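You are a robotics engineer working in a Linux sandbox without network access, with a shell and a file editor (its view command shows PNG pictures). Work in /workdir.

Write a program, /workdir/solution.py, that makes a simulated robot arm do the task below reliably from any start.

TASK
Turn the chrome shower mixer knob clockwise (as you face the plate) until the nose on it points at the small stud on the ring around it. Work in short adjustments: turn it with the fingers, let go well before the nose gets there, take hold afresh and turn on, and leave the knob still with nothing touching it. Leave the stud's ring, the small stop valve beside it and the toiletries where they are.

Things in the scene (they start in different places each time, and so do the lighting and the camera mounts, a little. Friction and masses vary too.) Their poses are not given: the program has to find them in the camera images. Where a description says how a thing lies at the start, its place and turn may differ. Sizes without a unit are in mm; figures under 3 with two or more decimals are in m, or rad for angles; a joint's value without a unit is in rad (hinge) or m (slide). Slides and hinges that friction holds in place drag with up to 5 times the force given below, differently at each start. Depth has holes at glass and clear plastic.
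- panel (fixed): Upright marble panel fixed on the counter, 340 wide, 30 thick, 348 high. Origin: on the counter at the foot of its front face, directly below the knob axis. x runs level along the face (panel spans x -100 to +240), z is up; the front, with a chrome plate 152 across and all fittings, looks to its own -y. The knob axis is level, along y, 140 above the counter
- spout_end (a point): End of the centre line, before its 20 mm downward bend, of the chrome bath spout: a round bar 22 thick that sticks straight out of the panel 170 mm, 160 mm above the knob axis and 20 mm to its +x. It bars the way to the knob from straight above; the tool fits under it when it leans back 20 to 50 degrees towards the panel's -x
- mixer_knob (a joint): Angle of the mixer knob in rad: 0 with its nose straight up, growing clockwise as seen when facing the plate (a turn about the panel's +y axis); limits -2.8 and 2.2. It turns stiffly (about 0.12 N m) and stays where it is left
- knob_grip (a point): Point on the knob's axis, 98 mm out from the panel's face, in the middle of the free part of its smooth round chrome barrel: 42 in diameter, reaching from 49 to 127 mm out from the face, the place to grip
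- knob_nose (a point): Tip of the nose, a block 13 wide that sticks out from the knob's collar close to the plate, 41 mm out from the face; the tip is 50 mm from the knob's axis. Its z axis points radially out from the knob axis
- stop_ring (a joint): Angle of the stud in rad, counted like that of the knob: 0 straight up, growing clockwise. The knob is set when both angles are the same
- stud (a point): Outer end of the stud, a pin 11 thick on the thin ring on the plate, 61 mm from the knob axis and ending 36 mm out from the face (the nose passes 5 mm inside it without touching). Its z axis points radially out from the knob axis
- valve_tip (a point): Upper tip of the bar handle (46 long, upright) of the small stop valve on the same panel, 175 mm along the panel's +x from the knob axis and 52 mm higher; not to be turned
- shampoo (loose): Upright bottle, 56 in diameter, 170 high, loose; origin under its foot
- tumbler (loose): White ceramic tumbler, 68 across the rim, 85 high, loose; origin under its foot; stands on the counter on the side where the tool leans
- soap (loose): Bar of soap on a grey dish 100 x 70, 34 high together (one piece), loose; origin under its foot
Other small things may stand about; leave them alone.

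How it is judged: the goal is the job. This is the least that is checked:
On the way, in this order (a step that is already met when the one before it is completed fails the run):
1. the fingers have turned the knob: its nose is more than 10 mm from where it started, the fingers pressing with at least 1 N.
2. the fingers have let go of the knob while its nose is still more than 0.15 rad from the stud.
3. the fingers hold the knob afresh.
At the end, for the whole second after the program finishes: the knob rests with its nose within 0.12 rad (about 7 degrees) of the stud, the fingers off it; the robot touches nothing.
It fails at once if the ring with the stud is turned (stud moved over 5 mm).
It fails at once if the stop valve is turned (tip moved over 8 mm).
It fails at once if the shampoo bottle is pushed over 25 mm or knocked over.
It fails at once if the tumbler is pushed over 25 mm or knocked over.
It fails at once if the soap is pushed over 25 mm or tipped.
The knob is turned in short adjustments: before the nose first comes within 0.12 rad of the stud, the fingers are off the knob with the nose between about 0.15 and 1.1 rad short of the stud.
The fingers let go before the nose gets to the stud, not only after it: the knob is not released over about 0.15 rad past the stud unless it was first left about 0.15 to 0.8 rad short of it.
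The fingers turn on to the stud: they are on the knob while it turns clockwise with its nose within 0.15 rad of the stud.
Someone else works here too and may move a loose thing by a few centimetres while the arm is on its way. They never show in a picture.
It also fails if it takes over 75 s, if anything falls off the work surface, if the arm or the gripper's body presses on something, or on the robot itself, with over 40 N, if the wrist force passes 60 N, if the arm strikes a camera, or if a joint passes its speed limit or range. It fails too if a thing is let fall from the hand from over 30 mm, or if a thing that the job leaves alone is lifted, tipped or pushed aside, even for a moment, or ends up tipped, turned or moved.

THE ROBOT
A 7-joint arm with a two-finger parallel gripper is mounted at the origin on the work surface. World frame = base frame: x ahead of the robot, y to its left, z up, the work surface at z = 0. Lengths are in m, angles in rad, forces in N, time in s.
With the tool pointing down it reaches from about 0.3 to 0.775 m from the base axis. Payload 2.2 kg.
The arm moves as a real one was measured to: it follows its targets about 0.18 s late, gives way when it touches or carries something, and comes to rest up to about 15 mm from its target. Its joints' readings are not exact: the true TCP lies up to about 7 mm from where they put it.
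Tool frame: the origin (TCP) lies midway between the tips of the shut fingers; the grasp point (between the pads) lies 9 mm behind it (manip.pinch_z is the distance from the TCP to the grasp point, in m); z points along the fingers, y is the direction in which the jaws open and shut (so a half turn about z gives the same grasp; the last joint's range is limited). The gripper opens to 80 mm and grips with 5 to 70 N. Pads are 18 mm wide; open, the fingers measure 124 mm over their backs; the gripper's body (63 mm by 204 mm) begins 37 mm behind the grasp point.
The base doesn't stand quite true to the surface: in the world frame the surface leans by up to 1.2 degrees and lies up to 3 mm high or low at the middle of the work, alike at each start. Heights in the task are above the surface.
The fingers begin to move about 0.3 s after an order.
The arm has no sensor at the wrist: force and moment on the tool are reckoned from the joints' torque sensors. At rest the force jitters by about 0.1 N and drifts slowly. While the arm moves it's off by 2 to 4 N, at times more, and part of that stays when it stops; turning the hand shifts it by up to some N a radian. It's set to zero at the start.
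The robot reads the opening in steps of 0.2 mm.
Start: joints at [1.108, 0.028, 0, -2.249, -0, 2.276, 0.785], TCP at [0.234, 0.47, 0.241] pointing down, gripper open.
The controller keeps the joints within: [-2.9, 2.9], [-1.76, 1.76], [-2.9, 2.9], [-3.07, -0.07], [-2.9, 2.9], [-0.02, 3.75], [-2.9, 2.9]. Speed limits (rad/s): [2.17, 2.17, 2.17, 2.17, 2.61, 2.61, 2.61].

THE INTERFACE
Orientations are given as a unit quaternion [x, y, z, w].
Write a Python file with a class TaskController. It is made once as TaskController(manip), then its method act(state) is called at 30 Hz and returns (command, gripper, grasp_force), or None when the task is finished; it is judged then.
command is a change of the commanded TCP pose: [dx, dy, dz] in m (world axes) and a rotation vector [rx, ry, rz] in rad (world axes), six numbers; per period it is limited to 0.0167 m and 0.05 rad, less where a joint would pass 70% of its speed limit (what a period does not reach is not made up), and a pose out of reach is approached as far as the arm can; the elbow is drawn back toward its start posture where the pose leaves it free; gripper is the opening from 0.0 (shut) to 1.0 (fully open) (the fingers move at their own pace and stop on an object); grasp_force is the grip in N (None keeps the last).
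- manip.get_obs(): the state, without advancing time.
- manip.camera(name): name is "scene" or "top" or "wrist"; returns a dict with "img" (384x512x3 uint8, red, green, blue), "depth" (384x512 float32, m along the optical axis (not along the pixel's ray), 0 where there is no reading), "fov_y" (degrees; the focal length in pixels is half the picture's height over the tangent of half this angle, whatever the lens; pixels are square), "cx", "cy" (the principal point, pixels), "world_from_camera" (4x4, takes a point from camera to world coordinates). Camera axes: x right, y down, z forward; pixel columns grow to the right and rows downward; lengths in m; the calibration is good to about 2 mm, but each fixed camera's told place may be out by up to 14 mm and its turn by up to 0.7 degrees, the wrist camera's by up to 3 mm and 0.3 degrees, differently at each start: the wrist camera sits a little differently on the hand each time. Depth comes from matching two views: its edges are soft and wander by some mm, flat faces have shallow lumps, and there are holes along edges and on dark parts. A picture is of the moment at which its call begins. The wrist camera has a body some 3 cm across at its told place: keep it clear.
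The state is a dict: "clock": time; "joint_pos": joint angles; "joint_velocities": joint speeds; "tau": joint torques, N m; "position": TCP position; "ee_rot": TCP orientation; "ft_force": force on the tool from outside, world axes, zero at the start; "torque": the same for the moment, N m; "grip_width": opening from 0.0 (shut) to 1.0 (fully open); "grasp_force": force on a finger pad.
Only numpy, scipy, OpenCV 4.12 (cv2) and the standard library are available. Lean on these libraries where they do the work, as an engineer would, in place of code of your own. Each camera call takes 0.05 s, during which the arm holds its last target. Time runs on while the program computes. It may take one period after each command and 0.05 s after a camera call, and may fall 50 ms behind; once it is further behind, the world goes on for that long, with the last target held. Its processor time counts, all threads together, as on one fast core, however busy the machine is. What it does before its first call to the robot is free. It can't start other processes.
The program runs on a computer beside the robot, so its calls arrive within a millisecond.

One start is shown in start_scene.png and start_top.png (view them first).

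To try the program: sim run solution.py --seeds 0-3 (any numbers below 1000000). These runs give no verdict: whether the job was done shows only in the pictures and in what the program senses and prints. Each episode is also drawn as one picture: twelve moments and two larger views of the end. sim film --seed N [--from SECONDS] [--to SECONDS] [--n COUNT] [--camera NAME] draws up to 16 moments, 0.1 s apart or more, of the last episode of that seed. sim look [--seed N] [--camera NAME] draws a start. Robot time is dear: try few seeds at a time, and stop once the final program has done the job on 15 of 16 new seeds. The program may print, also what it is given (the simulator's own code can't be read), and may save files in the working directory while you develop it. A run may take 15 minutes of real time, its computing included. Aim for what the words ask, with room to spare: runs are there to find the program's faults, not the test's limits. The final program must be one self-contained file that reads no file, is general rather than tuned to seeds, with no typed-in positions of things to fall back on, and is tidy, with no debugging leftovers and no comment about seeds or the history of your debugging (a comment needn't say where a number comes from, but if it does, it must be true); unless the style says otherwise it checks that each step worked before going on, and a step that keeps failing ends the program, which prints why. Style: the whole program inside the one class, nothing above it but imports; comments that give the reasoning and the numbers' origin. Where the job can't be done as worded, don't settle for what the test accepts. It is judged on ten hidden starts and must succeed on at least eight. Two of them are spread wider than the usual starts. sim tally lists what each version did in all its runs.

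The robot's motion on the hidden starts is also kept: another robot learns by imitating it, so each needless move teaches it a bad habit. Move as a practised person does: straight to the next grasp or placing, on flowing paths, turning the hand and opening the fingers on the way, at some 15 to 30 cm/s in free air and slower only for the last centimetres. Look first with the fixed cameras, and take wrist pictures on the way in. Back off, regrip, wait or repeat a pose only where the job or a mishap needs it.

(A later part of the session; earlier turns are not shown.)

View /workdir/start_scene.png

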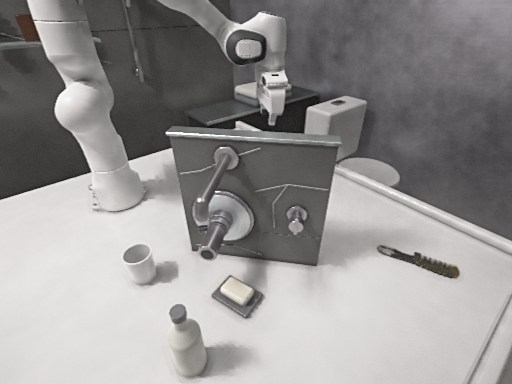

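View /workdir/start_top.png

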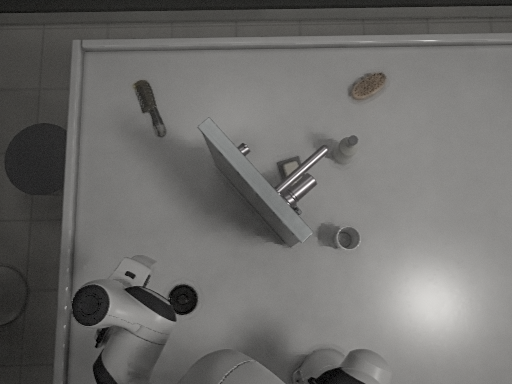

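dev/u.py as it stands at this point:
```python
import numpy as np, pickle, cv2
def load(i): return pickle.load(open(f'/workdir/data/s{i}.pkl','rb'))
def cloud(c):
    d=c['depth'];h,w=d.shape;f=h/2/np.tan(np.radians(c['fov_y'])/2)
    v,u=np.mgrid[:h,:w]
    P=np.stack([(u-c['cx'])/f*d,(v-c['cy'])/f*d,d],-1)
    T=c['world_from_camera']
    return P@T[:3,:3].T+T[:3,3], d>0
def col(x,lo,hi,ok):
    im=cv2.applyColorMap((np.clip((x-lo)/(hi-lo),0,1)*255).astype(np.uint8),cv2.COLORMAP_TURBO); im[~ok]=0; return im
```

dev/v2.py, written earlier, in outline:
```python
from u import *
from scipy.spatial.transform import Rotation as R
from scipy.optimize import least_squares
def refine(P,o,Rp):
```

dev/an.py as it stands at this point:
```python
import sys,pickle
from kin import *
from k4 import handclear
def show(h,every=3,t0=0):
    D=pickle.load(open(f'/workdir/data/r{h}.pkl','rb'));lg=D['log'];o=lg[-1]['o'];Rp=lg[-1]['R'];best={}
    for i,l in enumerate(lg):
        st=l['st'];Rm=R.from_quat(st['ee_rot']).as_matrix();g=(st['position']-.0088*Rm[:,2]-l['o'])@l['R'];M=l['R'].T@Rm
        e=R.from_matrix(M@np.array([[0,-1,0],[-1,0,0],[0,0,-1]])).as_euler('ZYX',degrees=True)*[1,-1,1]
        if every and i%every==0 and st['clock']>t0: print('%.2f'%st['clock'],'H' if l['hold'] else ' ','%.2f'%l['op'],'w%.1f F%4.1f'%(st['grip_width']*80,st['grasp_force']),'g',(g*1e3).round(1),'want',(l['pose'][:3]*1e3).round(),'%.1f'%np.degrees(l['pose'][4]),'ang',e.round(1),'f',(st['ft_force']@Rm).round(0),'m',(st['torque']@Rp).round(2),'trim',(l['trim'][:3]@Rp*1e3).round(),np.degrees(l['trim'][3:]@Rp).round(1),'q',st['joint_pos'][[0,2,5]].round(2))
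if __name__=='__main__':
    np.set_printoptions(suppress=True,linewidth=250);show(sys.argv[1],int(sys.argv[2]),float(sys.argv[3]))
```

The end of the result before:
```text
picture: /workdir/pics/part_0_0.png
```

```bash
cd /workdir; cat > dev/log.py <<'E'
import importlib.util, pickle, time, numpy as np
spec=importlib.util.spec_from_file_location('sol','/workdir/solution.py');sol=importlib.util.module_from_spec(spec);spec.loader.exec_module(sol)
class Spy:
    def __init__(s,m): s.m=m;s.pinch_z=m.pinch_z;s.f=None
    def put(s,x): pickle.dump(x,s.f);s.f.flush()
    def camera(s,n):
        c=s.m.camera(n)
        if s.f is None:
            h='%05d'%(abs(c['world_from_camera'][0,3])*1e7%1e5);s.f=open(f'/workdir/data/r{h}.pkl','wb');print('log',h)
        s.put((n,s.t,c));return c
    def get_obs(s): return s.m.get_obs()
class TaskController(sol.TaskController):
    def __init__(s,m):
        super().__init__(Spy(m))
    def act(s,st):
        s.manip.t=st['clock'];r=super().act(st)
        if getattr(s,'pose',None) is not None:
            s.manip.put(dict(st=st,pose=s.pose.copy(),o=s.frame[0],R=s.frame[1].as_matrix(),trim=s.trim.copy(),hold=s.holding,op=s.opening,cmd=None if r is None else r[0]))
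        return r
E
cat >> dev/kin.py <<'E'
import pickle
def rd(h):
    f=open(f'/workdir/data/r{h}.pkl','rb');D=dict(log=[],pics=[])
    while True:
        try: x=pickle.load(f)
        except EOFError: return D
        D['log' if isinstance(x,dict) else 'pics'].append(x)
E
sed -i "s|D=pickle.load(open(f'/workdir/data/r{h}.pkl','rb'))|D=rd(h)|" dev/an.py
sim run dev/log.py --seeds 0; cd dev; python3 an.py $(ls ../data | grep '^r' | cut -c2-6) 2 3.5
```

View /workdir/pics/part_0_0.png

```text
seed 0: stopped at 8.90 s: the arm or the gripper's body pressed on something with over 40 N (gripper body/arm wrist3 on panel_c5) (8.9 s)
  peaks (forces smoothed over 0.04 s; joint_speed as a share of its limit): {'wrist_N': 14.44, 'joint_speed': 0.65}
  printed:
    log 57182
    gaps [np.float64(1.1384638616895508), np.float64(1.159974975151187), np.float64(1.1878314036013033)]
    stroke 0.391301063125415 0.3999583426162266
seed 0 drawn, picture: /workdir/pics/film_20_0.png
1 run
3.53   1.00 w80.0 F 0.0 g [ -95.1 -146.3   84. ] want [ -70. -135.   51.] 44.7 ang [-2.9 44.  23.2] f [ 9.  3. -3.] m [-1.44  1.44 -1.39] trim [-0. -0.  0.] [ 0.   0.  -0.1] q [ 0.77 -0.84  2.4 ]
3.60   1.00 w80.0 F 0.0 g [ -89.5 -140.6   72.7] want [ -62. -130.   43.] 44.8 ang [-2.7 43.9 22.5] f [12.  5. -6.] m [-1.71  1.79 -1.65] trim [-0. -0.  0.] [ 0.   0.  -0.1] q [ 0.78 -0.83  2.42]
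3.67   1.00 w80.0 F 0.0 g [ -83.4 -135.1   63.2] want [ -53. -126.   37.] 44.9 ang [-2.7 44.  21.9] f [ 9.  2. -6.] m [-1.36  1.3  -1.38] trim [-0. -0.  0.] [ 0.   0.  -0.1] q [ 0.79 -0.81  2.42]
3.73   1.00 w80.0 F 0.0 g [ -76.3 -129.9   55.1] want [ -46. -122.   31.] 44.9 ang [-2.6 44.2 21.2] f [11.  3. -3.] m [-1.51  1.6  -1.56] trim [ 0. -1.  0.] [-0.2 -0.  -0.1] q [ 0.79 -0.79  2.43]
3.80   1.00 w80.0 F 0.0 g [ -68.7 -125.1   48. ] want [ -40. -119.   26.] 45.0 ang [-2.5 44.3 20.5] f [11.  3. -7.] m [-1.48  1.41 -1.65] trim [ 2. -2. -1.] [-0.6 -0.1 -0. ] q [ 0.79 -0.76  2.44]
3.87   1.00 w80.0 F 0.0 g [ -60.7 -120.6   41.6] want [ -34. -117.   22.] 45.0 ang [-2.2 44.4 19.7] f [10.  4. -5.] m [-1.39  1.57 -1.45] trim [ 3. -3. -2.] [-0.9 -0.2 -0. ] q [ 0.79 -0.73  2.44]
3.93   1.00 w80.0 F 0.0 g [ -52.5 -116.7   35.7] want [ -28. -114.   18.] 45.0 ang [-1.8 44.4 18.8] f [ 8.  3. -5.] m [-1.22  1.4  -1.24] trim [ 4. -4. -2.] [-1.2 -0.3 -0. ] q [ 0.79 -0.71  2.45]
4.00   1.00 w80.0 F 0.0 g [ -44.6 -113.5   30.2] want [ -24. -112.   15.] 45.0 ang [-1.2 44.4 17.9] f [ 9.  2. -5.] m [-1.24  1.24 -1.38] trim [ 5. -5. -3.] [-1.5 -0.4 -0. ] q [ 0.79 -0.68  2.46]
4.07   1.00 w80.0 F 0.0 g [ -37.2 -111.1   25. ] want [ -19. -111.   12.] 45.0 ang [-0.7 44.4 17.1] f [ 9.  2. -5.] m [-1.31  1.37 -1.47] trim [ 6. -6. -4.] [-1.7 -0.4 -0. ] q [ 0.78 -0.65  2.46]
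4.13   1.00 w80.0 F 0.0 g [ -30.7 -109.5   20.1] want [ -16. -109.   10.] 45.0 ang [-0.3 44.4 16.3] f [12.  3. -5.] m [-1.52  1.34 -1.85] trim [ 6. -6. -4.] [-1.8 -0.5 -0.1] q [ 0.77 -0.63  2.47]
4.20   1.00 w80.0 F 0.0 g [ -25.  -108.5   15.6] want [ -12. -108.    8.] 45.0 ang [ 0.  44.4 15.7] f [10.  2. -5.] m [-1.3   1.28 -1.51] trim [ 6. -7. -4.] [-1.8 -0.6 -0.1] q [ 0.76 -0.61  2.47]
4.27   1.00 w80.0 F 0.0 g [ -20.1 -108.1   11.6] want [  -9. -107.    6.] 45.0 ang [ 0.3 44.4 15.3] f [12.  3. -4.] m [-1.54  1.49 -1.84] trim [ 7. -8. -4.] [-1.8 -0.7 -0.2] q [ 0.75 -0.59  2.47]
4.33   1.00 w80.0 F 0.0 g [ -15.9 -108.     8.1] want [  -7. -106.    4.] 45.0 ang [ 0.4 44.5 15. ] f [10.  5. -4.] m [-1.35  1.7  -1.44] trim [ 7. -8. -4.] [-1.8 -0.8 -0.2] q [ 0.73 -0.57  2.47]
4.40   1.00 w80.0 F 0.0 g [ -12.4 -108.     5.3] want [  -4. -105.    3.] 45.0 ang [ 0.5 44.5 14.8] f [10.  5. -5.] m [-1.41  1.72 -1.57] trim [ 7. -8. -3.] [-1.8 -0.9 -0.3] q [ 0.72 -0.55  2.47]
4.47   1.00 w80.0 F 0.0 g [  -9.2 -108.     3.1] want [  -2. -105.    1.] 45.0 ang [ 0.5 44.6 14.6] f [12.  2. -6.] m [-1.44  1.17 -1.83] trim [ 7. -8. -3.] [-1.7 -1.  -0.3] q [ 0.71 -0.53  2.47]
4.53   1.00 w80.0 F 0.0 g [  -6.5 -108.     1.3] want [  -0. -104.    0.] 45.0 ang [ 0.5 44.7 14.6] f [11.  2. -7.] m [-1.4   1.18 -1.76] trim [ 7. -8. -2.] [-1.7 -1.  -0.4] q [ 0.69 -0.51  2.48]
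4.60   0.00 w80.0 F 0.0 g [  -4.  -107.7    0.1] want [   0. -104.    0.] 45.0 ang [ 0.5 44.8 14.5] f [10.  3. -6.] m [-1.35  1.33 -1.63] trim [ 7. -7. -2.] [-1.6 -1.1 -0.4] q [ 0.68 -0.49  2.48]
4.67   0.00 w80.0 F 0.0 g [  -1.9 -107.3   -0.9] want [   0. -104.    0.] 45.0 ang [ 0.4 44.8 14.5] f [10.  4. -5.] m [-1.28  1.58 -1.44] trim [ 7. -7. -2.] [-1.6 -1.1 -0.4] q [ 0.67 -0.48  2.48]
4.73   0.00 w80.0 F 0.0 g [  -0.3 -106.8   -1.5] want [   0. -104.    0.] 45.0 ang [ 0.4 44.9 14.6] f [10.  3. -5.] m [-1.3   1.34 -1.56] trim [ 7. -6. -1.] [-1.5 -1.1 -0.4] q [ 0.65 -0.46  2.48]
4.80   0.00 w80.0 F 0.0 g [   0.7 -106.4   -1.8] want [   0. -104.    0.] 45.0 ang [ 0.3 44.9 14.6] f [10.  4. -5.] m [-1.34  1.52 -1.56] trim [ 6. -6. -1.] [-1.5 -1.2 -0.4] q [ 0.64 -0.45  2.49]
4.87   0.00 w80.0 F 0.0 g [   1.2 -106.2   -2. ] want [   0. -104.    0.] 45.0 ang [ 0.3 44.9 14.6] f [11.  4. -6.] m [-1.39  1.55 -1.64] trim [ 6. -6. -1.] [-1.4 -1.2 -0.4] q [ 0.63 -0.44  2.49]
4.93   0.00 w78.8 F 0.0 g [   1.5 -106.1   -2.3] want [   0. -104.    0.] 45.0 ang [ 0.2 44.9 14.7] f [10.  3. -4.] m [-1.35  1.53 -1.57] trim [ 6. -5. -0.] [-1.4 -1.2 -0.4] q [ 0.62 -0.42  2.49]
5.00   0.00 w74.0 F 0.0 g [   1.6 -106.1   -2.7] want [   0. -104.    0.] 45.0 ang [ 0.2 44.9 14.7] f [10.  4. -5.] m [-1.34  1.66 -1.54] trim [ 6. -5.  0.] [-1.4 -1.2 -0.4] q [ 0.61 -0.41  2.49]
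5.07   0.00 w67.7 F 0.0 g [   1.6 -106.1   -3.1] want [   0. -104.    0.] 45.0 ang [ 0.1 44.9 14.8] f [11.  3. -5.] m [-1.39  1.49 -1.65] trim [ 5. -5.  1.] [-1.3 -1.2 -0.4] q [ 0.6 -0.4  2.5]
5.13   0.00 w61.1 F 0.0 g [   1.6 -106.    -3.5] want [   0. -104.    0.] 45.0 ang [ 0.  44.8 14.8] f [11.  4. -6.] m [-1.38  1.5  -1.63] trim [ 5. -4.  1.] [-1.3 -1.3 -0.4] q [ 0.58 -0.39  2.5 ]
5.20   0.00 w54.6 F 0.0 g [   1.6 -105.9   -3.9] want [   0. -104.    0.] 45.0 ang [-0.  44.8 14.9] f [10.  4. -7.] m [-1.35  1.46 -1.59] trim [ 5. -4.  2.] [-1.3 -1.3 -0.4] q [ 0.57 -0.38  2.5 ]
5.27   0.00 w48.0 F 3.5 g [   2.2 -105.9   -3.7] want [   0. -104.    0.] 45.0 ang [-0.1 44.9 14.9] f [ 8. -4. -9.] m [-0.63 -0.18 -1.41] trim [ 5. -4.  3.] [-1.3 -1.3 -0.4] q [ 0.56 -0.37  2.5 ]
5.33 H 0.00 w41.5 F16.9 g [   4.7 -106.1   -1.3] want [   0. -104.    0.] 45.0 ang [-0.  45.2 14.9] f [ 7.  9. -1.] m [-1.15  3.05 -0.82] trim [ 5. -4.  3.] [-1.3 -1.3 -0.4] q [ 0.55 -0.36  2.5 ]
5.40 H 0.00 w41.2 F60.0 g [   4.7 -106.1   -1.4] want [   0. -104.    0.] 44.7 ang [-0.  45.2 14.8] f [ 7.  3. -8.] m [-0.92  1.31 -1.1 ] trim [ 5. -4.  3.] [-1.3 -1.3 -0.4] q [ 0.54 -0.35  2.51]
5.47 H 0.00 w41.2 F60.0 g [   4.7 -106.1   -1.4] want [   0. -104.    0.] 43.9 ang [-0.  45.2 14.8] f [ 8.  2. -7.] m [-1.1   1.22 -1.26] trim [ 5. -4.  3.] [-1.3 -1.2 -0.4] q [ 0.54 -0.34  2.51]
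5.53 H 0.00 w41.2 F60.0 g [   4.6 -106.1   -1.4] want [   0. -104.    0.] 42.7 ang [-0.1 45.2 14.8] f [10.  2. -5.] m [-1.37  1.12 -1.44] trim [ 5. -4.  3.] [-1.3 -1.2 -0.4] q [ 0.53 -0.33  2.51]
5.60 H 0.00 w41.2 F60.0 g [   4.6 -106.2   -1.4] want [   0. -104.    0.] 41.1 ang [-0.  45.1 14.6] f [10.  2. -5.] m [-1.22  0.81 -1.39] trim [ 5. -4.  3.] [-1.3 -1.1 -0.4] q [ 0.52 -0.32  2.52]
5.67 H 0.00 w41.2 F60.0 g [   4.6 -106.2   -1.4] want [   0. -104.    0.] 39.2 ang [ 0.2 44.8 14.3] f [11.  2. -4.] m [-0.98  0.56 -1.94] trim [ 5. -4.  3.] [-1.3 -1.  -0.4] q [ 0.51 -0.31  2.53]
5.73 H 0.00 w41.2 F60.0 g [   4.6 -106.3   -1.4] want [   0. -104.    0.] 37.2 ang [ 0.2 44.1 14.3] f [12.  1. -5.] m [-1.06  0.38 -2.12] trim [ 5. -4.  3.] [-1.3 -0.8 -0.4] q [ 0.51 -0.3   2.54]
5.80 H 0.00 w41.2 F60.0 g [   4.6 -106.4   -1.3] want [   0. -104.    0.] 35.0 ang [ 0.3 42.8 14.4] f [10.  2. -3.] m [-0.93  0.54 -1.84] trim [ 5. -4.  3.] [-1.3 -0.5 -0.4] q [ 0.5  -0.29  2.55]
5.87 H 0.00 w41.2 F60.0 g [   4.7 -106.5   -1.3] want [   0. -104.    0.] 32.8 ang [ 0.3 40.9 14.4] f [11.  0. -3.] m [-1.1   0.24 -2.15] trim [ 5. -4.  3.] [-1.3 -0.2 -0.4] q [ 0.5  -0.28  2.57]
5.93 H 0.00 w41.2 F60.0 g [   4.7 -106.7   -1.2] want [   0. -104.    0.] 30.6 ang [ 0.3 38.7 14.5] f [12.  3. -3.] m [-1.29  0.6  -2.24] trim [ 5. -4.  3.] [-1.3  0.  -0.4] q [ 0.5  -0.27  2.59]
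6.00 H 0.00 w41.2 F60.0 g [   4.8 -106.8   -1.1] want [   0. -104.    0.] 28.5 ang [ 0.4 36.3 14.5] f [11.  1. -2.] m [-1.18  0.46 -2.01] trim [ 5. -4.  3.] [-1.3  0.3 -0.4] q [ 0.5  -0.26  2.61]
6.07 H 0.00 w41.2 F60.0 g [   4.8 -106.9   -1. ] want [   0. -104.    0.] 26.7 ang [ 0.4 33.8 14.6] f [11.  2.  0.] m [-1.39  0.44 -2.08] trim [ 5. -4.  3.] [-1.3  0.4 -0.4] q [ 0.5  -0.26  2.62]
6.13 H 0.00 w41.2 F60.0 g [   4.8 -107.    -0.9] want [   0. -104.    0.] 25.1 ang [ 0.4 31.4 14.6] f [15.  3.  6.] m [-2.1   0.67 -2.39] trim [ 5. -4.  3.] [-1.3  0.6 -0.4] q [ 0.5  -0.25  2.63]
6.20 H 0.00 w41.2 F60.0 g [   4.9 -107.1   -0.9] want [   0. -104.    0.] 23.9 ang [ 0.4 29.1 14.5] f [16.  1.  5.] m [-2.31  0.2  -2.53] trim [ 5. -4.  3.] [-1.3  0.7 -0.4] q [ 0.5  -0.25  2.64]
6.27 H 0.00 w41.2 F60.0 g [   4.9 -107.2   -0.8] want [   0. -104.    0.] 23.1 ang [ 0.4 27.1 14.5] f [15.  2.  6.] m [-2.26  0.46 -2.2 ] trim [ 5. -4.  3.] [-1.3  0.8 -0.4] q [ 0.5  -0.25  2.64]
6.33 H 0.00 w41.2 F60.0 g [   4.9 -107.2   -0.8] want [   0. -104.    0.] 22.8 ang [ 0.3 25.4 14.3] f [14.  0.  6.] m [-2.13  0.06 -2.01] trim [ 5. -4.  3.] [-1.3  0.8 -0.4] q [ 0.5  -0.25  2.64]
6.40 H 0.00 w41.2 F60.0 g [   5.  -107.2   -0.8] want [   0. -104.    0.] 22.8 ang [ 0.3 24.  14.2] f [15.  1.  4.] m [-2.4   0.09 -2.03] trim [ 5. -4.  3.] [-1.3  0.9 -0.4] q [ 0.5  -0.25  2.64]
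6.47 H 0.85 w41.2 F60.0 g [   5.  -107.2   -0.8] want [   0. -104.    0.] 22.8 ang [ 0.3 23.1 14. ] f [14.  2.  3.] m [-2.38  0.17 -1.8 ] trim [ 5. -4.  3.] [-1.3  0.9 -0.4] q [ 0.5  -0.25  2.64]
6.53 H 0.85 w41.2 F60.0 g [   5.  -107.2   -0.8] want [   0. -104.    0.] 22.8 ang [ 0.3 22.7 13.9] f [15.  2.  2.] m [-2.44  0.22 -1.75] trim [ 5. -4.  3.] [-1.3  0.9 -0.4] q [ 0.5  -0.24  2.64]
6.60 H 0.85 w41.2 F60.0 g [   5.  -107.2   -0.8] want [   0. -104.    0.] 22.8 ang [ 0.2 22.4 13.9] f [12.  3. -2.] m [-2.01  0.34 -1.46] trim [ 5. -4.  3.] [-1.3  0.8 -0.4] q [ 0.49 -0.24  2.64]
6.67 H 0.85 w41.2 F60.0 g [   5.  -107.2   -0.9] want [   0. -104.    0.] 22.8 ang [ 0.2 22.3 13.9] f [11.  3. -3.] m [-1.74  0.37 -1.27] trim [ 5. -4.  3.] [-1.3  0.7 -0.4] q [ 0.49 -0.23  2.64]
6.73 H 0.85 w41.2 F60.0 g [   5.  -107.2   -0.9] want [   0. -104.    0.] 22.8 ang [ 0.2 22.3 14. ] f [11.  3. -3.] m [-1.75  0.37 -1.25] trim [ 5. -4.  3.] [-1.3  0.7 -0.4] q [ 0.48 -0.23  2.64]
6.80 H 0.85 w42.4 F 0.0 g [   5.  -107.2   -0.9] want [   0. -104.    0.] 22.8 ang [ 0.2 22.3 14. ] f [10.  4. -3.] m [-1.8   1.18 -0.99] trim [ 5. -4.  3.] [-1.3  0.6 -0.4] q [ 0.47 -0.22  2.64]
6.87 H 0.85 w47.3 F 0.0 g [   5.  -107.1   -1.1] want [   0. -104.    0.] 22.8 ang [ 0.4 22.3 14. ] f [ 9.  4. -2.] m [-1.75  1.19 -0.92] trim [ 5. -4.  3.] [-1.3  0.5 -0.4] q [ 0.46 -0.21  2.64]
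6.93   0.85 w53.6 F 0.0 g [   4.9 -107.2   -1.3] want [   0. -104.    0.] 22.9 ang [ 0.4 22.3 14.1] f [10.  3. -3.] m [-1.78  1.06 -0.98] trim [ 4. -3.  3.] [-1.2  0.4 -0.4] q [ 0.45 -0.2   2.64]
7.00   0.85 w60.1 F 0.0 g [   5.  -107.2   -1.4] want [   0. -104.    0.] 24.0 ang [ 0.4 22.3 14.1] f [10.  4. -2.] m [-1.79  1.2  -0.95] trim [ 3. -3.  3.] [-1.1  0.3 -0.4] q [ 0.44 -0.19  2.64]
7.07   0.85 w65.7 F 0.0 g [   5.1 -107.3   -1.5] want [   0. -104.    0.] 26.0 ang [ 0.3 22.4 14.1] f [10.  4. -2.] m [-1.79  1.25 -0.95] trim [ 3. -2.  3.] [-0.9  0.3 -0.4] q [ 0.43 -0.18  2.65]
7.13   0.85 w67.4 F 0.0 g [   5.4 -107.3   -1.5] want [   0. -104.    0.] 28.5 ang [ 0.2 22.5 14.2] f [ 9.  3. -3.] m [-1.74  1.12 -0.93] trim [ 2. -2.  3.] [-0.8  0.2 -0.4] q [ 0.42 -0.17  2.65]
7.20   0.85 w67.9 F 0.0 g [   6.5 -107.1   -1.3] want [   0. -104.    0.] 31.5 ang [-0.2 23.2 14.4] f [10.  2. -1.] m [-1.81  1.04 -1.05] trim [ 1. -1.  4.] [-0.7  0.1 -0.3] q [ 0.41 -0.15  2.65]
7.27   0.85 w67.9 F 0.0 g [   8.2 -106.5   -0.8] want [   0. -104.    0.] 34.7 ang [-0.6 24.9 14.8] f [11.  2. -2.] m [-1.92  1.05 -1.22] trim [-1. -1.  4.] [-0.6 -0.1 -0.2] q [ 0.39 -0.13  2.66]
7.33   0.85 w67.9 F 0.0 g [   9.4 -105.8   -0.8] want [   0. -104.    0.] 37.8 ang [-1.1 27.3 15.3] f [12.  5. -3.] m [-2.01  1.59 -1.31] trim [-2. -0.  4.] [-0.7 -0.3 -0. ] q [ 0.37 -0.11  2.67]
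7.40   0.85 w67.9 F 0.0 g [   9.2 -105.6   -1.4] want [   0. -104.    0.] 40.6 ang [-1.4 29.9 15.6] f [12.  3. -4.] m [-1.96  1.36 -1.48] trim [-4. -0.  4.] [-0.7 -0.5  0.1] q [ 0.35 -0.09  2.67]
7.47   0.85 w67.9 F 0.0 g [   7.6 -106.3   -2.5] want [   0. -104.    0.] 42.9 ang [-1.7 32.6 15.7] f [13.  2. -3.] m [-1.99  1.3  -1.69] trim [-5.  0.  4.] [-0.8 -0.9  0.3] q [ 0.33 -0.08  2.66]
7.53   0.85 w67.9 F 0.0 g [   5.3 -106.6   -3.9] want [   0. -104.    0.] 44.4 ang [-1.7 35.4 15.7] f [12.  1. -3.] m [-1.69  1.03 -1.6 ] trim [-6.  1.  5.] [-0.9 -1.2  0.6] q [ 0.31 -0.07  2.65]
7.60   0.85 w67.9 F 0.0 g [   2.8 -106.7   -5. ] want [   0. -104.    0.] 45.0 ang [-1.5 38.  15.6] f [12.  2. -2.] m [-1.7   1.27 -1.71] trim [-7.  1.  6.] [-1.  -1.7  0.8] q [ 0.3  -0.06  2.63]
7.67   0.00 w67.9 F 0.0 g [   0.6 -106.9   -5.6] want [   0. -104.    0.] 45.0 ang [-1.2 40.3 15.6] f [11.  2. -3.] m [-1.47  1.19 -1.56] trim [-7.  2.  7.] [-1.1 -2.1  0.9] q [ 0.28 -0.06  2.61]
7.73   0.00 w67.9 F 0.0 g [  -1.3 -107.6   -5.5] want [   0. -104.    0.] 45.0 ang [-0.7 42.1 15.3] f [11.  3. -2.] m [-1.43  1.48 -1.52] trim [-7.  2.  8.] [-1.2 -2.5  1. ] q [ 0.27 -0.06  2.59]
7.80   0.00 w67.9 F 0.0 g [  -2.5 -108.2   -4.9] want [   0. -104.    0.] 45.0 ang [-0.2 43.3 15. ] f [11.  3. -3.] m [-1.41  1.37 -1.59] trim [-6.  3.  9.] [-1.2 -2.8  1.1] q [ 0.26 -0.06  2.58]
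7.87   0.00 w67.9 F 0.0 g [  -2.8 -108.4   -3.6] want [   0. -104.    0.] 45.0 ang [ 0.3 44.2 14.7] f [12.  2. -4.] m [-1.45  1.18 -1.78] trim [-6.  4.  9.] [-1.1 -3.   1. ] q [ 0.25 -0.05  2.57]
7.93   0.00 w67.9 F 0.0 g [  -2.3 -107.9   -1.9] want [   0. -104.    0.] 45.0 ang [ 0.8 44.8 14.4] f [12.  3. -3.] m [-1.48  1.5  -1.77] trim [-5.  4. 10.] [-1.1 -3.1  1. ] q [ 0.25 -0.05  2.56]
8.00   0.00 w64.7 F 0.0 g [  -1.6 -107.    -0.3] want [   0. -104.    0.] 45.0 ang [ 1.1 45.2 14.2] f [11.  3. -5.] m [-1.37  1.35 -1.66] trim [-5.  5. 10.] [-1.  -3.   0.9] q [ 0.24 -0.05  2.56]
8.07   0.00 w58.9 F 0.0 g [  -0.7 -105.8    1.1] want [   0. -104.    0.] 45.0 ang [ 1.3 45.5 14.1] f [11.  2. -4.] m [-1.39  1.3  -1.75] trim [-5.  5. 10.] [-0.9 -3.   0.8] q [ 0.24 -0.04  2.56]
8.13   0.00 w52.4 F 0.0 g [   0.  -104.5    2.1] want [   0. -104.    0.] 45.0 ang [ 1.3 45.6 14.1] f [11.  2. -4.] m [-1.37  1.3  -1.71] trim [-5.  5.  9.] [-0.8 -2.9  0.7] q [ 0.24 -0.04  2.56]
8.20 H 0.00 w45.8 F 0.0 g [   0.6 -103.3    2.6] want [   0. -104.    0.] 45.0 ang [ 1.3 45.7 14.2] f [11.  2. -5.] m [-1.38  1.3  -1.76] trim [-5.  5.  9.] [-0.7 -2.8  0.6] q [ 0.24 -0.04  2.56]
8.27 H 0.00 w41.2 F59.9 g [   0.7 -102.8    2.7] want [   0. -104.    0.] 44.9 ang [ 1.3 45.7 14.3] f [11.  3. -5.] m [-1.37  1.35 -1.67] trim [-5.  5.  9.] [-0.7 -2.6  0.6] q [ 0.24 -0.04  2.56]
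8.33 H 0.00 w41.2 F59.9 g [   0.7 -102.8    2.7] want [   0. -104.    0.] 44.4 ang [ 1.2 45.7 14.3] f [12.  3. -5.] m [-1.56  1.27 -1.77] trim [-5.  5.  9.] [-0.7 -2.5  0.6] q [ 0.24 -0.03  2.56]
8.40 H 0.00 w41.2 F59.9 g [   0.7 -102.8    2.7] want [   0. -104.    0.] 43.3 ang [ 1.2 45.7 14.3] f [12.  3. -5.] m [-1.69  1.39 -1.79] trim [-5.  5.  9.] [-0.7 -2.4  0.6] q [ 0.24 -0.03  2.56]
8.47 H 0.00 w41.2 F59.9 g [   0.7 -102.8    2.7] want [   0. -104.    0.] 41.9 ang [ 1.2 45.7 14.3] f [12.  2. -5.] m [-1.69  1.26 -1.83] trim [-5.  5.  9.] [-0.7 -2.3  0.6] q [ 0.24 -0.03  2.56]
8.53 H 0.00 w41.2 F59.9 g [   0.6 -102.8    2.7] want [   0. -104.    0.] 40.1 ang [ 1.3 45.6 14.2] f [15.  0. -2.] m [-1.74  0.5  -2.41] trim [-5.  5.  9.] [-0.7 -2.1  0.6] q [ 0.23 -0.03  2.57]
8.60 H 0.00 w41.2 F59.9 g [   0.6 -102.9    2.7] want [   0. -104.    0.] 38.1 ang [ 1.3 45.2 14.1] f [16.  1. -1.] m [-1.83  0.28 -2.61] trim [-5.  5.  9.] [-0.7 -1.8  0.6] q [ 0.23 -0.03  2.57]
8.67 H 0.00 w41.2 F59.9 g [   0.7 -103.     2.8] want [   0. -104.    0.] 35.9 ang [ 1.4 44.1 14.2] f [14.  1.  0.] m [-1.68  0.25 -2.39] trim [-5.  5.  9.] [-0.7 -1.4  0.6] q [ 0.23 -0.02  2.58]
8.73 H 0.00 w41.2 F59.9 g [   0.8 -103.1    2.9] want [   0. -104.    0.] 33.7 ang [ 1.4 42.5 14.4] f [15. -1.  2.] m [-1.81  0.04 -2.65] trim [-5.  5.  9.] [-0.7 -1.   0.6] q [ 0.23 -0.02  2.6 ]
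8.80 H 0.00 w41.2 F60.0 g [   1.  -103.3    3.1] want [   0. -104.    0.] 31.5 ang [ 1.4 40.4 14.6] f [15. -0.  3.] m [-1.85  0.03 -2.66] trim [-5.  5.  9.] [-0.7 -0.6  0.6] q [ 0.24 -0.01  2.62]
8.87 H 0.00 w41.2 F60.0 g [   1.3 -103.4    3.3] want [   0. -104.    0.] 29.4 ang [ 1.4 38.  14.8] f [14. -1.  2.] m [-1.86 -0.08 -2.59] trim [-5.  5.  9.] [-0.7 -0.2  0.6] q [ 0.24 -0.01  2.63]
```

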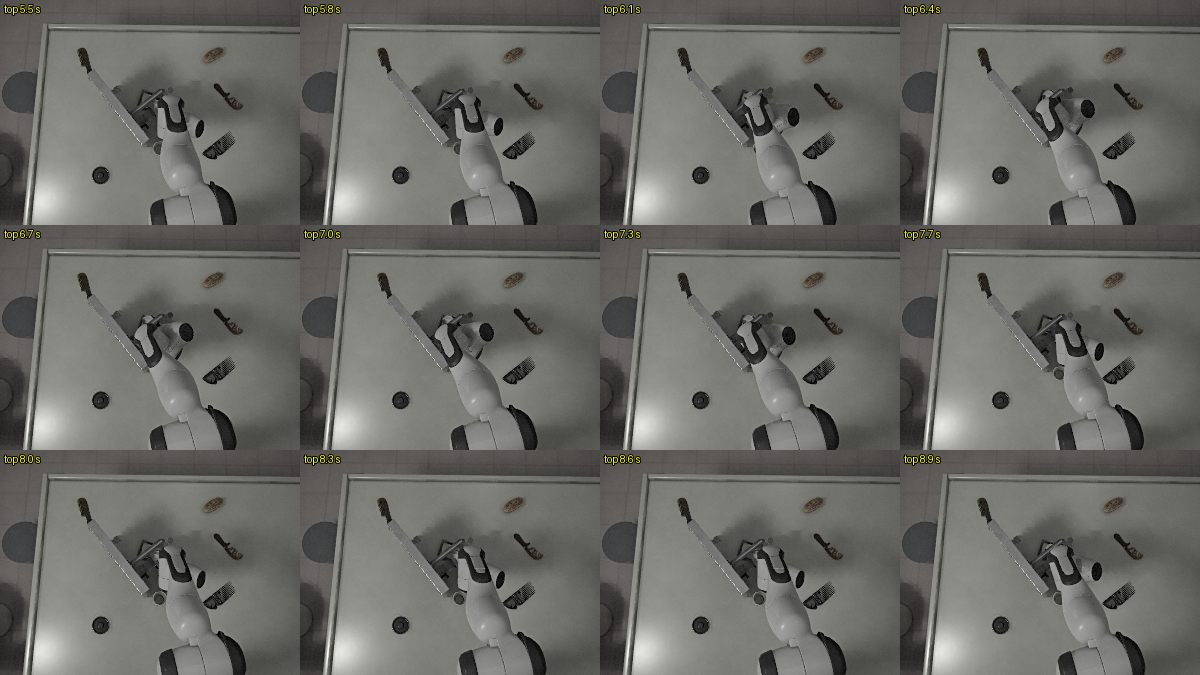

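```bash
cd /workdir; cat > dev/e2.py <<'E'
import sys; sys.path.insert(0,'/workdir')
import importlib.util, pickle, numpy as np
spec=importlib.util.spec_from_file_location('sol','/workdir/solution.py');sol=importlib.util.module_from_spec(spec);spec.loader.exec_module(sol)
class TaskController(sol.TaskController):
    def run(s):
        s.target = s.state["position"], sol.Rotation.from_quat(s.state["ee_rot"])
        s.seen = s.frame = s.find_panel()
        w=s.way_over_panel();out=[]
        yield from s.follow(w[:3]+[np.r_[-.1,-.1,.3,0,0,0],np.r_[0,-.25,.23,0,0,0]])
        for yaw in (0,1.3):
            if yaw: yield from s.follow([s.pose,s.pose+[0,0,0,yaw,0,0]])
            yield from s.wait(.5)
            out.append((s.manip.get_obs(),s.manip.camera('scene')))
        pickle.dump(out,open('/workdir/data/hand.pkl','wb'))
E
sim run dev/e2.py --seeds 3; cd dev; cat > v5.py <<'E'
from u import *
from v2 import proj
from scipy.spatial.transform import Rotation as R
rows=[]
for k,(st,c) in enumerate(pickle.load(open('../data/hand.pkl','rb'))):
    Rm=R.from_quat(st['ee_rot']).as_matrix();o=st['position']-.0088*Rm[:,2];P,ok=cloud(c);L=(P[ok]-o)@Rm*1e3
    m=(abs(L[:,0])<110)&(abs(L[:,1])<130)&(L[:,2]<20)&(L[:,2]>-200);row=[cv2.resize(c['img'][...,::-1],(880,660))]
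    for ax in(1,0):
        im=np.zeros((660,780,3),np.uint8);C=col(L[m,1-ax][None],*((-20,60) if ax else(-120,120)),np.ones((1,m.sum()),bool))[0]
        for p,kk in zip(L[m],C): cv2.circle(im,(int(390+p[ax]*3),int(600+p[2]*3)),1,kk.tolist(),-1)
        w=102 if ax else 31.5
        cv2.rectangle(im,(int(390-w*3),600-103*3),(int(390+w*3),600-37*3),(255,255,255));row.append(im)
    rows.append(np.hstack(row))
cv2.imwrite('../m.png',np.vstack(rows))
E
python3 v5.py
```

View /workdir/m.png

```text
seed 3: ran (7.55 s)
  peaks (forces smoothed over 0.04 s; joint_speed as a share of its limit): {'wrist_N': 1.12, 'joint_speed': 0.54}
seed 3 drawn, picture: /workdir/pics/film_21_3.png
1 run
```

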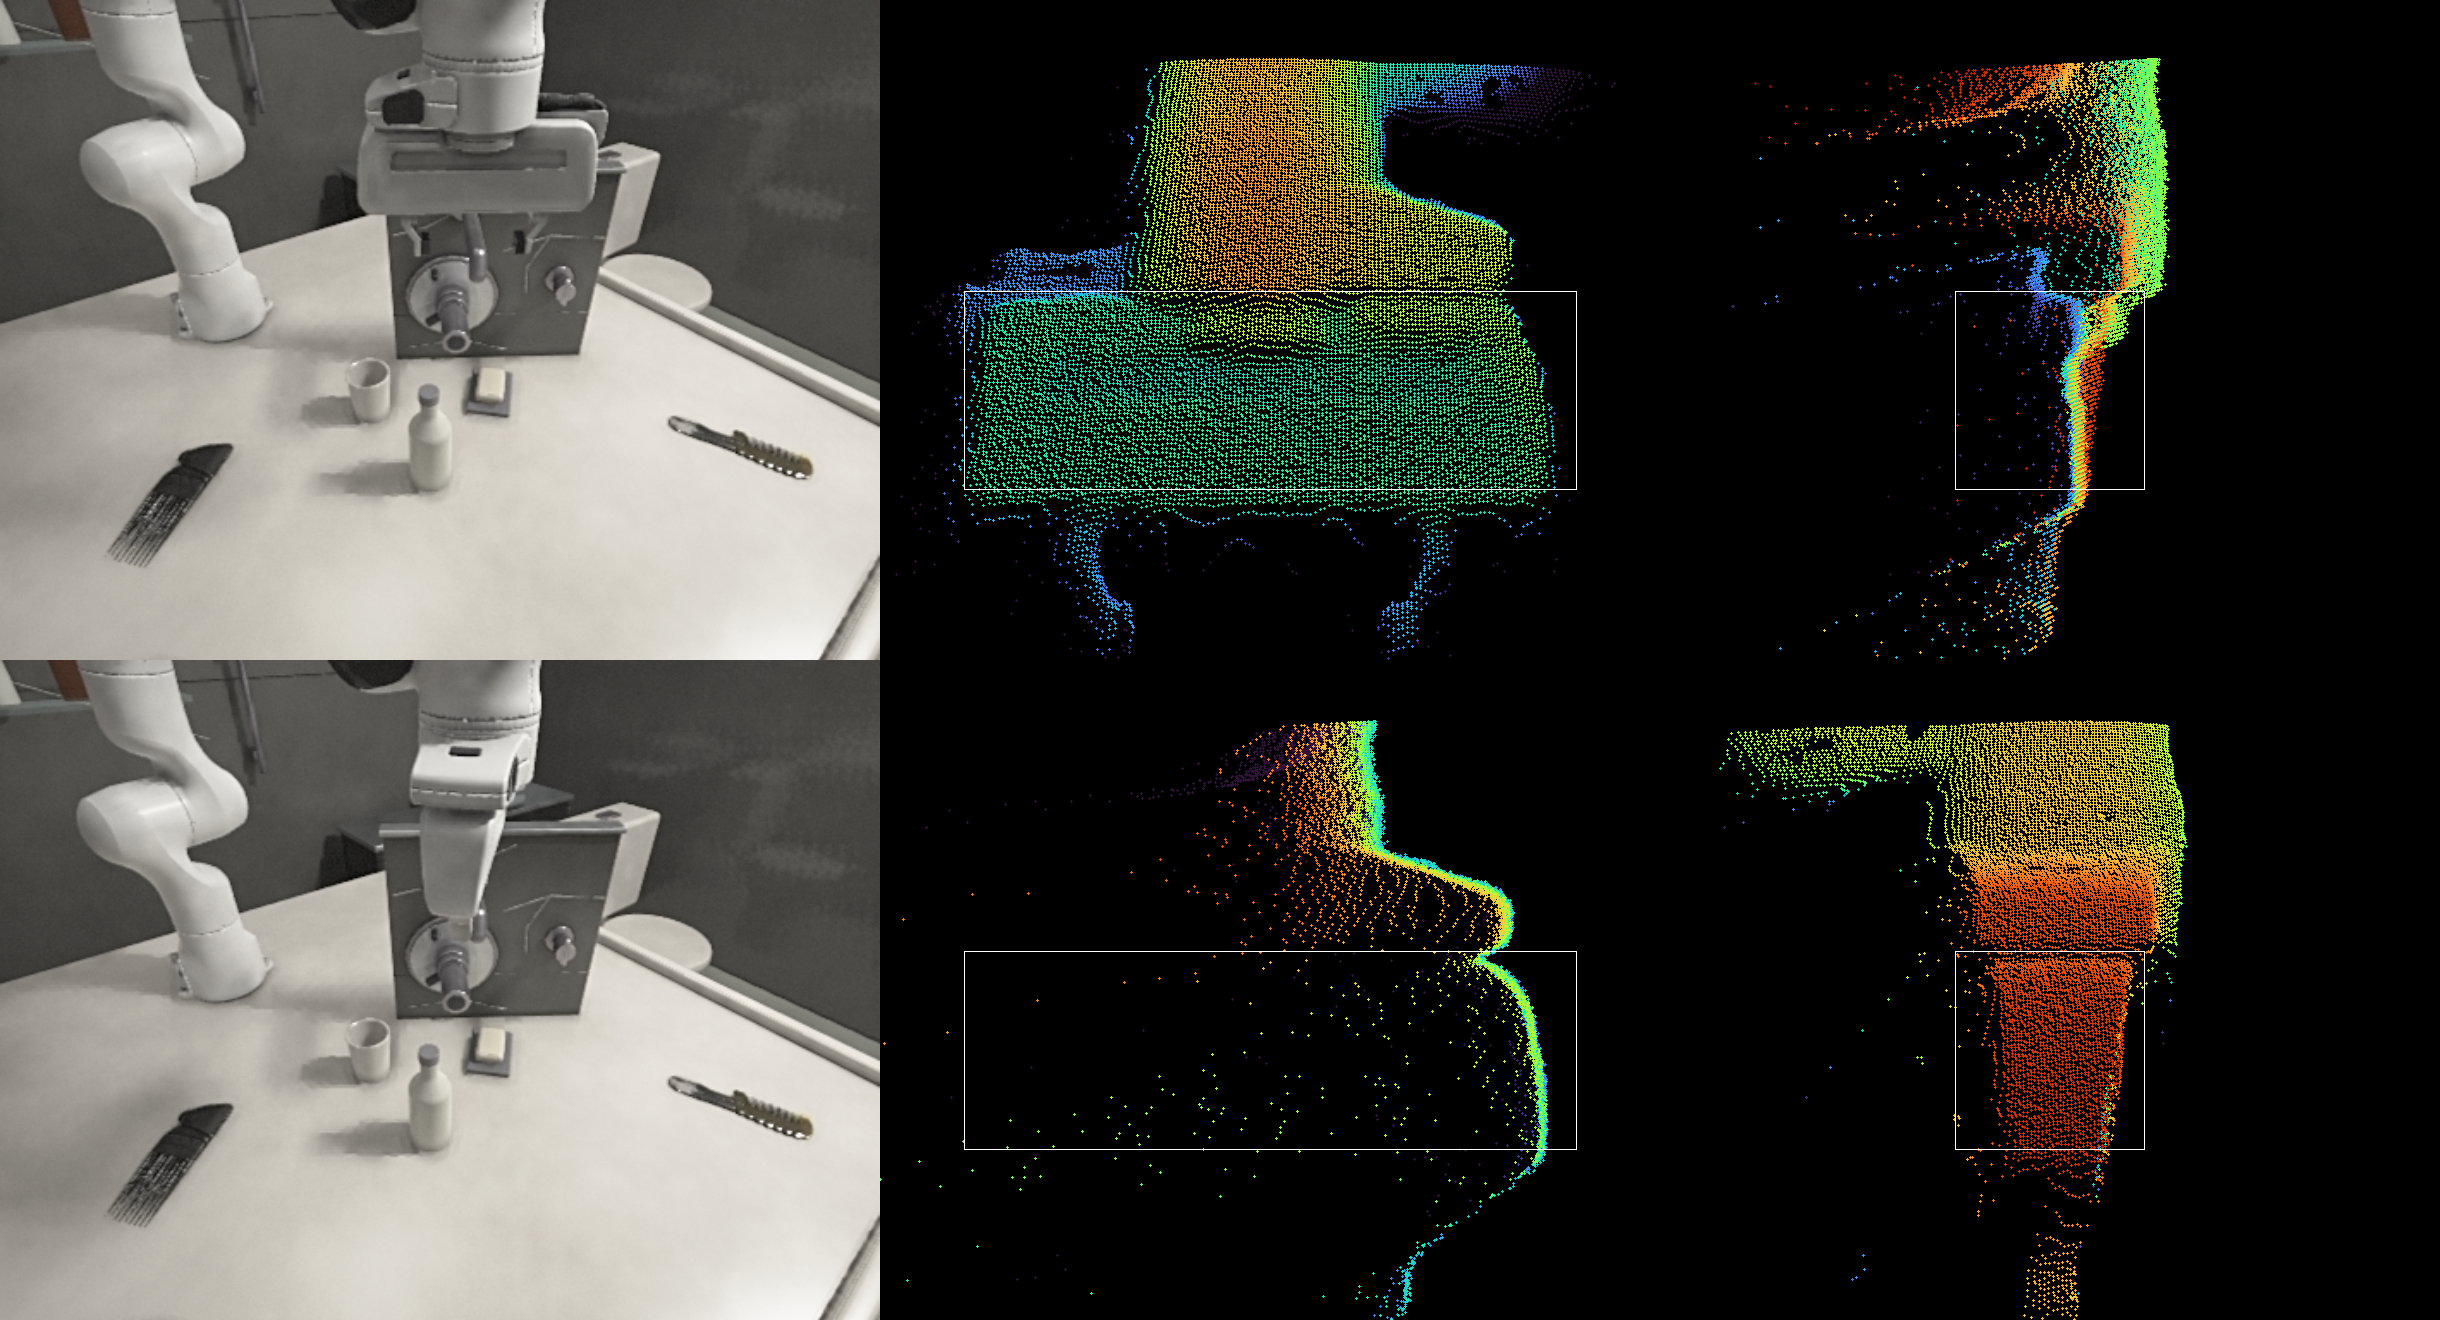

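```bash
cd /workdir; cat > dev/e2.py <<'E'
import importlib.util, pickle, numpy as np
spec=importlib.util.spec_from_file_location('sol','/workdir/solution.py');sol=importlib.util.module_from_spec(spec);spec.loader.exec_module(sol)
class TaskController(sol.TaskController):
    def run(s):
        s.target = s.state["position"], sol.Rotation.from_quat(s.state["ee_rot"])
        s.seen = s.frame = s.find_panel()
        w=s.way_over_panel();out=[]
        yield from s.follow([w[0],np.r_[w[1][:3],2.2,0,0],np.r_[w[2][:3],2.8,0,0],np.r_[-.1,-.1,.3,3.0,0,0],np.r_[0.05,-.36,.2,3.0,0,0.4]])
        for d in (0,1):
            if d: yield from s.follow([s.pose,s.pose+[0,0.03,0,1.2,0,-.4]])
            yield from s.wait(.5)
            out.append((s.manip.get_obs(),s.manip.camera('scene')))
        pickle.dump(out,open('/workdir/data/hand.pkl','wb'))
E
sim run dev/e2.py --seeds 3; cd dev; sed -i 's/((-20,60) if ax/((-50,20) if ax/' v5.py; python3 v5.py
```

View /workdir/m.png

```text
seed 3: ran (7.92 s)
  peaks (forces smoothed over 0.04 s; joint_speed as a share of its limit): {'wrist_N': 1.11, 'joint_speed': 0.64}
seed 3 drawn, picture: /workdir/pics/film_22_3.png
1 run
```

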